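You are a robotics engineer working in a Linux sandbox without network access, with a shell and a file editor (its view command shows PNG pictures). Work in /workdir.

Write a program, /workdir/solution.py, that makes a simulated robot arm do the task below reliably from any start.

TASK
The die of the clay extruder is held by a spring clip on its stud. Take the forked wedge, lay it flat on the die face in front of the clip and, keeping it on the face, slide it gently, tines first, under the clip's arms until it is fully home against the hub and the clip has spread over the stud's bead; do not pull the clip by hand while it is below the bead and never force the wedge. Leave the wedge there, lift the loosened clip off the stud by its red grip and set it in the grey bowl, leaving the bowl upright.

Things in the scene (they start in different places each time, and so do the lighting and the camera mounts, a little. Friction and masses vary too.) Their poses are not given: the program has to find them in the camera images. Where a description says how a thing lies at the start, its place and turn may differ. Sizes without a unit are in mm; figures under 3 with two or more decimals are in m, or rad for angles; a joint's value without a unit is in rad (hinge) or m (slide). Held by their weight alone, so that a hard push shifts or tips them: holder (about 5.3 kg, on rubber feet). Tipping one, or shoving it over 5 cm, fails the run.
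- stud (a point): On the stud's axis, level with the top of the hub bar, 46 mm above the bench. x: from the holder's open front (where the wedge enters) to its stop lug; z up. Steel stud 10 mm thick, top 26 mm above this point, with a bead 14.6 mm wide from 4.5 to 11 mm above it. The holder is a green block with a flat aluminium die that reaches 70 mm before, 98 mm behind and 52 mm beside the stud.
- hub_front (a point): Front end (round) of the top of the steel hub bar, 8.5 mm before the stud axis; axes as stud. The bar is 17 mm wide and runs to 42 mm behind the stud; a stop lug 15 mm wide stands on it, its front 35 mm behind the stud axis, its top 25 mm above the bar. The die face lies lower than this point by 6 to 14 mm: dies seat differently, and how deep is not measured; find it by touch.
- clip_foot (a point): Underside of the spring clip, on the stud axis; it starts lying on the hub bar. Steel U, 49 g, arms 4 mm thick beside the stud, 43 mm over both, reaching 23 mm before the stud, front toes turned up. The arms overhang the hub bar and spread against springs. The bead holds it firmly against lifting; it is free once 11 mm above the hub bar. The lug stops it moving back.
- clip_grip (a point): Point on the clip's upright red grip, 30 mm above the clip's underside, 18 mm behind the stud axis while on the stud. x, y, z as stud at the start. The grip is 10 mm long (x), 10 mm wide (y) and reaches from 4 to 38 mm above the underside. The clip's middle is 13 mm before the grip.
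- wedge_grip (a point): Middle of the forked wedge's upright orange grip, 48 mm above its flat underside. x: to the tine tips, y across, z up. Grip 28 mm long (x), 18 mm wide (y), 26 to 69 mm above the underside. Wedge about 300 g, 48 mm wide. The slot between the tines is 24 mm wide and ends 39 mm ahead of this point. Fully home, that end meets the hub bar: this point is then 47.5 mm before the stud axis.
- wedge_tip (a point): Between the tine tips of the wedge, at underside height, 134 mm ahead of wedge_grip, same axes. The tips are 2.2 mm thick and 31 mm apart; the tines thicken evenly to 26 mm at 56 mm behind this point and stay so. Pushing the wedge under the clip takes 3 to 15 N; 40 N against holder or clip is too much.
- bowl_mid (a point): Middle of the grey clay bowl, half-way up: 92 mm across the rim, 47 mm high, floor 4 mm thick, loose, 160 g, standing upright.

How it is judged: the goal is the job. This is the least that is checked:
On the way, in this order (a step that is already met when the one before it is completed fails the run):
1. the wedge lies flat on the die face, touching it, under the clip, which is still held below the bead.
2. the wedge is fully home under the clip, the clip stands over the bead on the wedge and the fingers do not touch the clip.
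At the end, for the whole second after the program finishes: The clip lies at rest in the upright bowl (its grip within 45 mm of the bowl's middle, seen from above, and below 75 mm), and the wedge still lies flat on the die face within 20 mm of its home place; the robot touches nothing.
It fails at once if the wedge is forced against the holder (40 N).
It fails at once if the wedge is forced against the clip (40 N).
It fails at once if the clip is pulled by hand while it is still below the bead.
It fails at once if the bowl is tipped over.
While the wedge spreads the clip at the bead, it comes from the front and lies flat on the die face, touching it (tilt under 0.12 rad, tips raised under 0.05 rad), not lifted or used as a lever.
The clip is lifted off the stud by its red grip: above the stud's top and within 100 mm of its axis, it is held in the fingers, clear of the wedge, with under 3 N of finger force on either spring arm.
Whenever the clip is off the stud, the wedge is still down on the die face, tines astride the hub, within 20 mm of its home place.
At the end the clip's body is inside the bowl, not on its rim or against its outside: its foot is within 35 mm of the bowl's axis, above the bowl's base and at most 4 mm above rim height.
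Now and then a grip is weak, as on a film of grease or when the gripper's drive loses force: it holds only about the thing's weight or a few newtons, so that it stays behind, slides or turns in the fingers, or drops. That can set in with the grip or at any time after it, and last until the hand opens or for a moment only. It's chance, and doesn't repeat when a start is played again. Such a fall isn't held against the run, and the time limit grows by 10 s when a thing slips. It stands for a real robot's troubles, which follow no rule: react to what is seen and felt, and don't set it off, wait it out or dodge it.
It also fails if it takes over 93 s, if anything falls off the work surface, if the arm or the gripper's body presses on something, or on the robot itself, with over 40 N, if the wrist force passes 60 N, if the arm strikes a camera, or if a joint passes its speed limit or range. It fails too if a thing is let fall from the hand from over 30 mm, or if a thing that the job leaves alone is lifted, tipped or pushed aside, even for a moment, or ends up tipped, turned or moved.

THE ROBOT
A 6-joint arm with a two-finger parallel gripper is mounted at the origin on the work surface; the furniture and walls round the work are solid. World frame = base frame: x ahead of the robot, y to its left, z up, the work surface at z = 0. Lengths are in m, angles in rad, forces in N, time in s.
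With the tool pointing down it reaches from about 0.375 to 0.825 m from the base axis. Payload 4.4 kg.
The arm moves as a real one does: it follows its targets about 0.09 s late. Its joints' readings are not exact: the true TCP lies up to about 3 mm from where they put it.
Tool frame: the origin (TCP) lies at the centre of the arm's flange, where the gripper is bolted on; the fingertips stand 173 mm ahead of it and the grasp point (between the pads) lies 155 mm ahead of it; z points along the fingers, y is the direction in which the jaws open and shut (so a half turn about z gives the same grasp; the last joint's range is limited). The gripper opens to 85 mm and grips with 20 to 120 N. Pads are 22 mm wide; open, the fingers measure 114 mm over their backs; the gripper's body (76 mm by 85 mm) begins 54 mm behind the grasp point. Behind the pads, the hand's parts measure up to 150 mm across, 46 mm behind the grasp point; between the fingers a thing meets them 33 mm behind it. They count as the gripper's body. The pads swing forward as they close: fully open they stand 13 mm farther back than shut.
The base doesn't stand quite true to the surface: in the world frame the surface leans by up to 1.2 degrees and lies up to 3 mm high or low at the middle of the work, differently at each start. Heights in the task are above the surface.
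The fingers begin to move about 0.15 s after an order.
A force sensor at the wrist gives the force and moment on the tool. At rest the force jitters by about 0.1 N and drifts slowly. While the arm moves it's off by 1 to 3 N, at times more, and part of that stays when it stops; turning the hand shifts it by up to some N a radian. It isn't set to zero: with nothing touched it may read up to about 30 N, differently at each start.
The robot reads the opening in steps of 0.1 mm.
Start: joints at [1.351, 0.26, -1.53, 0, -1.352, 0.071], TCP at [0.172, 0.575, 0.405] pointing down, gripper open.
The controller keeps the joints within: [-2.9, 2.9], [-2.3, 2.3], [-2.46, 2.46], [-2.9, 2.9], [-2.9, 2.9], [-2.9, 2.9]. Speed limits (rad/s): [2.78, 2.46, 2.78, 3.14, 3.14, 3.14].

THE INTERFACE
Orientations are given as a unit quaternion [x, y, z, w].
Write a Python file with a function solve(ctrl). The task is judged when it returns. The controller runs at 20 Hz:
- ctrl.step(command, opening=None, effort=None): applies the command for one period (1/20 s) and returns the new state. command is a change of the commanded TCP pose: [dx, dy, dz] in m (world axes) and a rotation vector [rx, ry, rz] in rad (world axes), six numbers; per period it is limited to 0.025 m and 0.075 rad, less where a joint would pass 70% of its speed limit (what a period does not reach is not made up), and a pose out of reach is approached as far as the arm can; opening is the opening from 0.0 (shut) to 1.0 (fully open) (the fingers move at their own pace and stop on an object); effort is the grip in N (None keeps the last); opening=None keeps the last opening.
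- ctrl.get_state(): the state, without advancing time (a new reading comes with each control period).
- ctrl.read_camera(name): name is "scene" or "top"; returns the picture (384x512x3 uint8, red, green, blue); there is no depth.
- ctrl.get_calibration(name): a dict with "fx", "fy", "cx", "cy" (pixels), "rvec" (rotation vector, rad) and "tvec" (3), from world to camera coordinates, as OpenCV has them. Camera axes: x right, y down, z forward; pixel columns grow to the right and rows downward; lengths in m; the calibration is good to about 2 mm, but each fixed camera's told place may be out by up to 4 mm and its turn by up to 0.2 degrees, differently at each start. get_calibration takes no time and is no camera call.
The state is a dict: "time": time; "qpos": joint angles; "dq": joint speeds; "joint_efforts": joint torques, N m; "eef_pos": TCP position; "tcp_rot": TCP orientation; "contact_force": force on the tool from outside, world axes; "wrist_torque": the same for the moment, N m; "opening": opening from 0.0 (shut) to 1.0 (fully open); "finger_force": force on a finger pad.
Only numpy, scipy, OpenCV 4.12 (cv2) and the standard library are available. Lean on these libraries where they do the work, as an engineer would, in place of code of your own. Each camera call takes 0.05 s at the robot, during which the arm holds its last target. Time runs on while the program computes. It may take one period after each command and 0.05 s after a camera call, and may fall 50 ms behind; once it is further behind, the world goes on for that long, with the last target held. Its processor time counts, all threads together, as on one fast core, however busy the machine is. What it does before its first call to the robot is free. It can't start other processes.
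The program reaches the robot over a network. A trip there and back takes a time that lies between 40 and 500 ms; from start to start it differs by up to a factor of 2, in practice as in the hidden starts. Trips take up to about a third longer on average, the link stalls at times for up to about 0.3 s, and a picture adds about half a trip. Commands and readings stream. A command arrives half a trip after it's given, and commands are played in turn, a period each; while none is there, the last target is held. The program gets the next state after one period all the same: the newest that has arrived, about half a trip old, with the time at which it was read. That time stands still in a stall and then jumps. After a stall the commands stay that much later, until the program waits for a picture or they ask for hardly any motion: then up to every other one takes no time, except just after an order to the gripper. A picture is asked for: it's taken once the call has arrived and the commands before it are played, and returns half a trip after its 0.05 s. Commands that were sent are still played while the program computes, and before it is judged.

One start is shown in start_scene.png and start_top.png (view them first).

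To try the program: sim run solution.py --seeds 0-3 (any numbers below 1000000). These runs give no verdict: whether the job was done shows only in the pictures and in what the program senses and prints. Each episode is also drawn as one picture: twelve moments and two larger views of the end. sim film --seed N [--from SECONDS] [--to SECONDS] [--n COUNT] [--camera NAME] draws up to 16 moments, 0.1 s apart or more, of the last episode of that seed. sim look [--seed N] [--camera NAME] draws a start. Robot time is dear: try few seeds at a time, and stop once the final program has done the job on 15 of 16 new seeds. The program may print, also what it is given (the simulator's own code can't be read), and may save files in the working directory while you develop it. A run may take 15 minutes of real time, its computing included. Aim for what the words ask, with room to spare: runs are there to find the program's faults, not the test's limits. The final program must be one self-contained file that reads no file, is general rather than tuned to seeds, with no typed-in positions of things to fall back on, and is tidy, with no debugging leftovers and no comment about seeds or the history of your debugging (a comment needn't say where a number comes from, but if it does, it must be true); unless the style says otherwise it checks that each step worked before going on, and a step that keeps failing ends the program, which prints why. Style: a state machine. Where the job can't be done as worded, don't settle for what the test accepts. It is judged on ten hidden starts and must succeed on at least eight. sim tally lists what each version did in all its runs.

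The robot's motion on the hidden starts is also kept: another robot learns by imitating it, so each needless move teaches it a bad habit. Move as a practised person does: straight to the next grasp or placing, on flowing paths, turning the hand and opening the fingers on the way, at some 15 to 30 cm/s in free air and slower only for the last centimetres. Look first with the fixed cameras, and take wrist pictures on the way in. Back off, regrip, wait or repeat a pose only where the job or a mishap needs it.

View /workdir/start_scene.png

View /workdir/start_top.png

```bash
cd /workdir; ls -la; sim --help; sim run --help; sim look --help; sim film --help; nproc; python3 -c "import cv2,scipy,numpy;print(cv2.__version__,scipy.__version__,numpy.__version__)"; pip list 2>/dev/null
```

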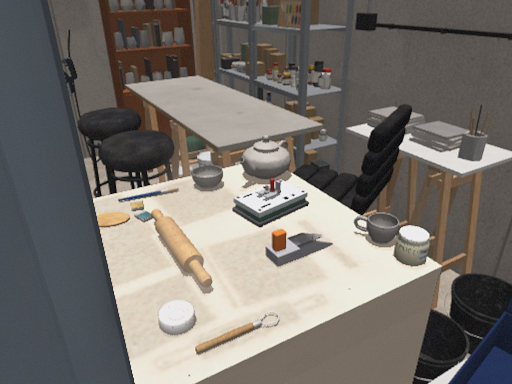

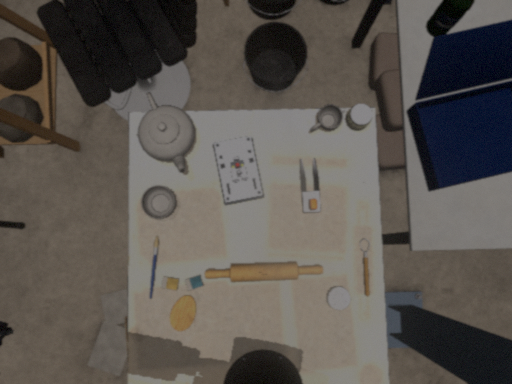

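```text
total 588
drwxr-xr-x  3 agent agent   4096 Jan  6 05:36 .
drwxr-xr-x 23 root  root    4096 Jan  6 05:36 ..
drwxr-xr-x  2 agent agent   4096 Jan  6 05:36 pics
-rw-r--r--  1 agent agent 304807 Jan  1  1970 start_scene.png
-rw-r--r--  1 agent agent 278809 Jan  1  1970 start_top.png
usage: sim [-h] {run,look,film,tally} ...

positional arguments:
  {run,look,film,tally}

options:
  -h, --help            show this help message and exit
usage: sim run [-h] [--seeds SEEDS] [--film] program

positional arguments:
  program

options:
  -h, --help     show this help message and exit
  --seeds SEEDS
  --film
usage: sim look [-h] [--seed SEED] [--camera CAMERA]

options:
  -h, --help       show this help message and exit
  --seed SEED
  --camera CAMERA
usage: sim film [-h] [--seed SEED] [--from START] [--to STOP] [--n N]
                [--camera CAMERA]

options:
  -h, --help       show this help message and exit
  --seed SEED
  --from START
  --to STOP
  --n N
  --camera CAMERA
4
4.12.0 1.16.1 2.3.5
```

```bash
cd /workdir; ls pics; for s in 1 2 3; do sim look --seed $s; done; ls -la pics; python3 -c "
import cv2
for n,b in (('scene',(180,130,360,280)),('top',(130,110,350,240))):
    i=cv2.imread(f'start_{n}.png');print(i.shape)
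    cv2.imwrite(f'/tmp/{n}.png',cv2.resize(i[b[1]:b[3],b[0]:b[2]],None,fx=6,fy=6,interpolation=cv2.INTER_CUBIC))
"
```

View /tmp/scene.png

View /tmp/top.png

```text
picture: /workdir/pics/look_1.png
picture: /workdir/pics/look_2.png
picture: /workdir/pics/look_3.png
total 920
drwxr-xr-x 2 agent agent   4096 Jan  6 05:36 .
drwxr-xr-x 3 agent agent   4096 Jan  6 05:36 ..
-rw-r--r-- 1 agent agent 310021 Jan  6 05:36 look_1.png
-rw-r--r-- 1 agent agent 308031 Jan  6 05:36 look_2.png
-rw-r--r-- 1 agent agent 311226 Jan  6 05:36 look_3.png
(384, 512, 3)
(384, 512, 3)
```

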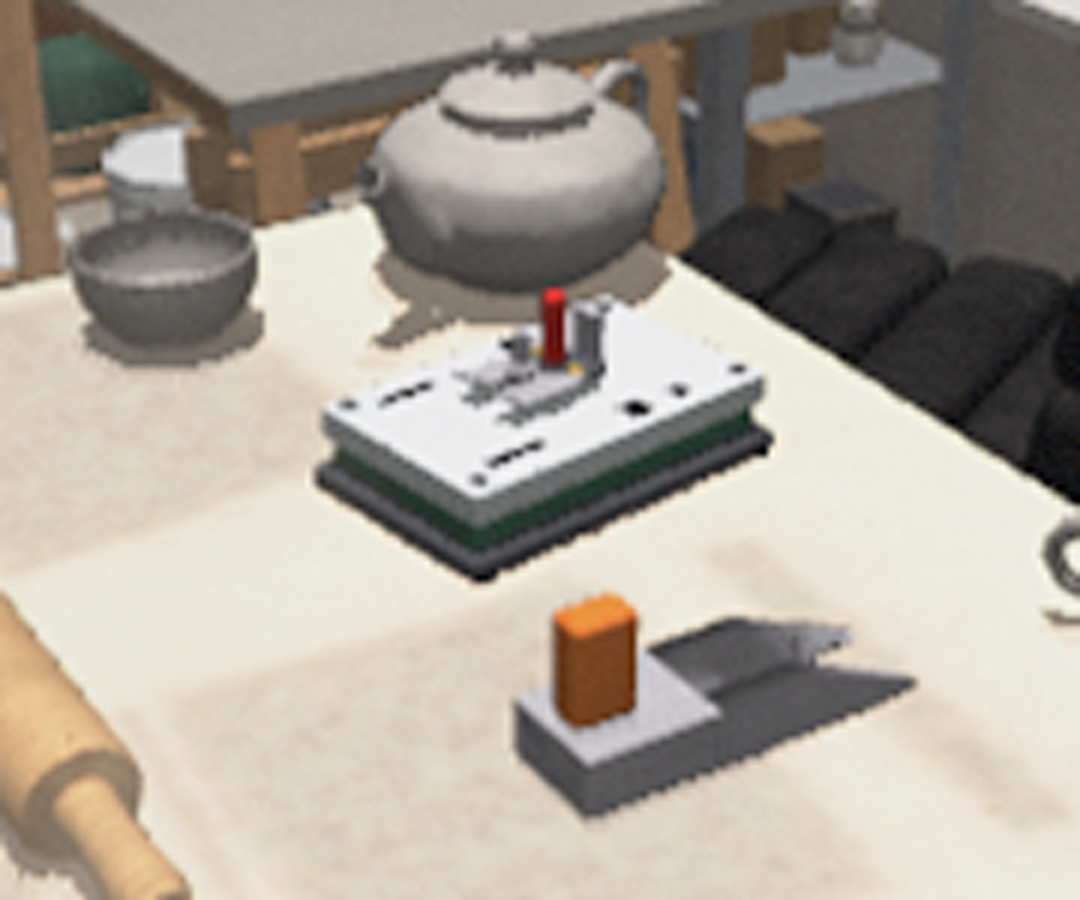

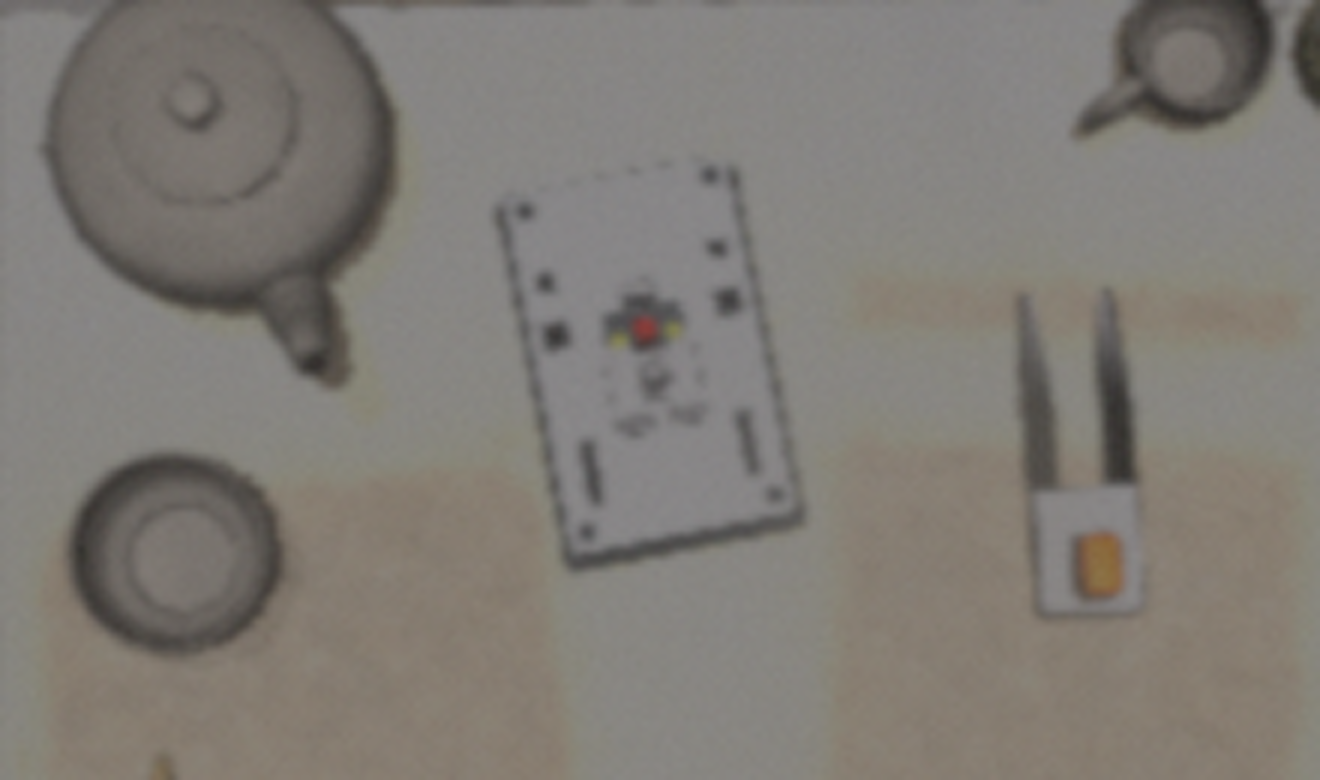

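View /workdir/pics/look_1.png

View /workdir/pics/look_2.png

View /workdir/pics/look_3.png

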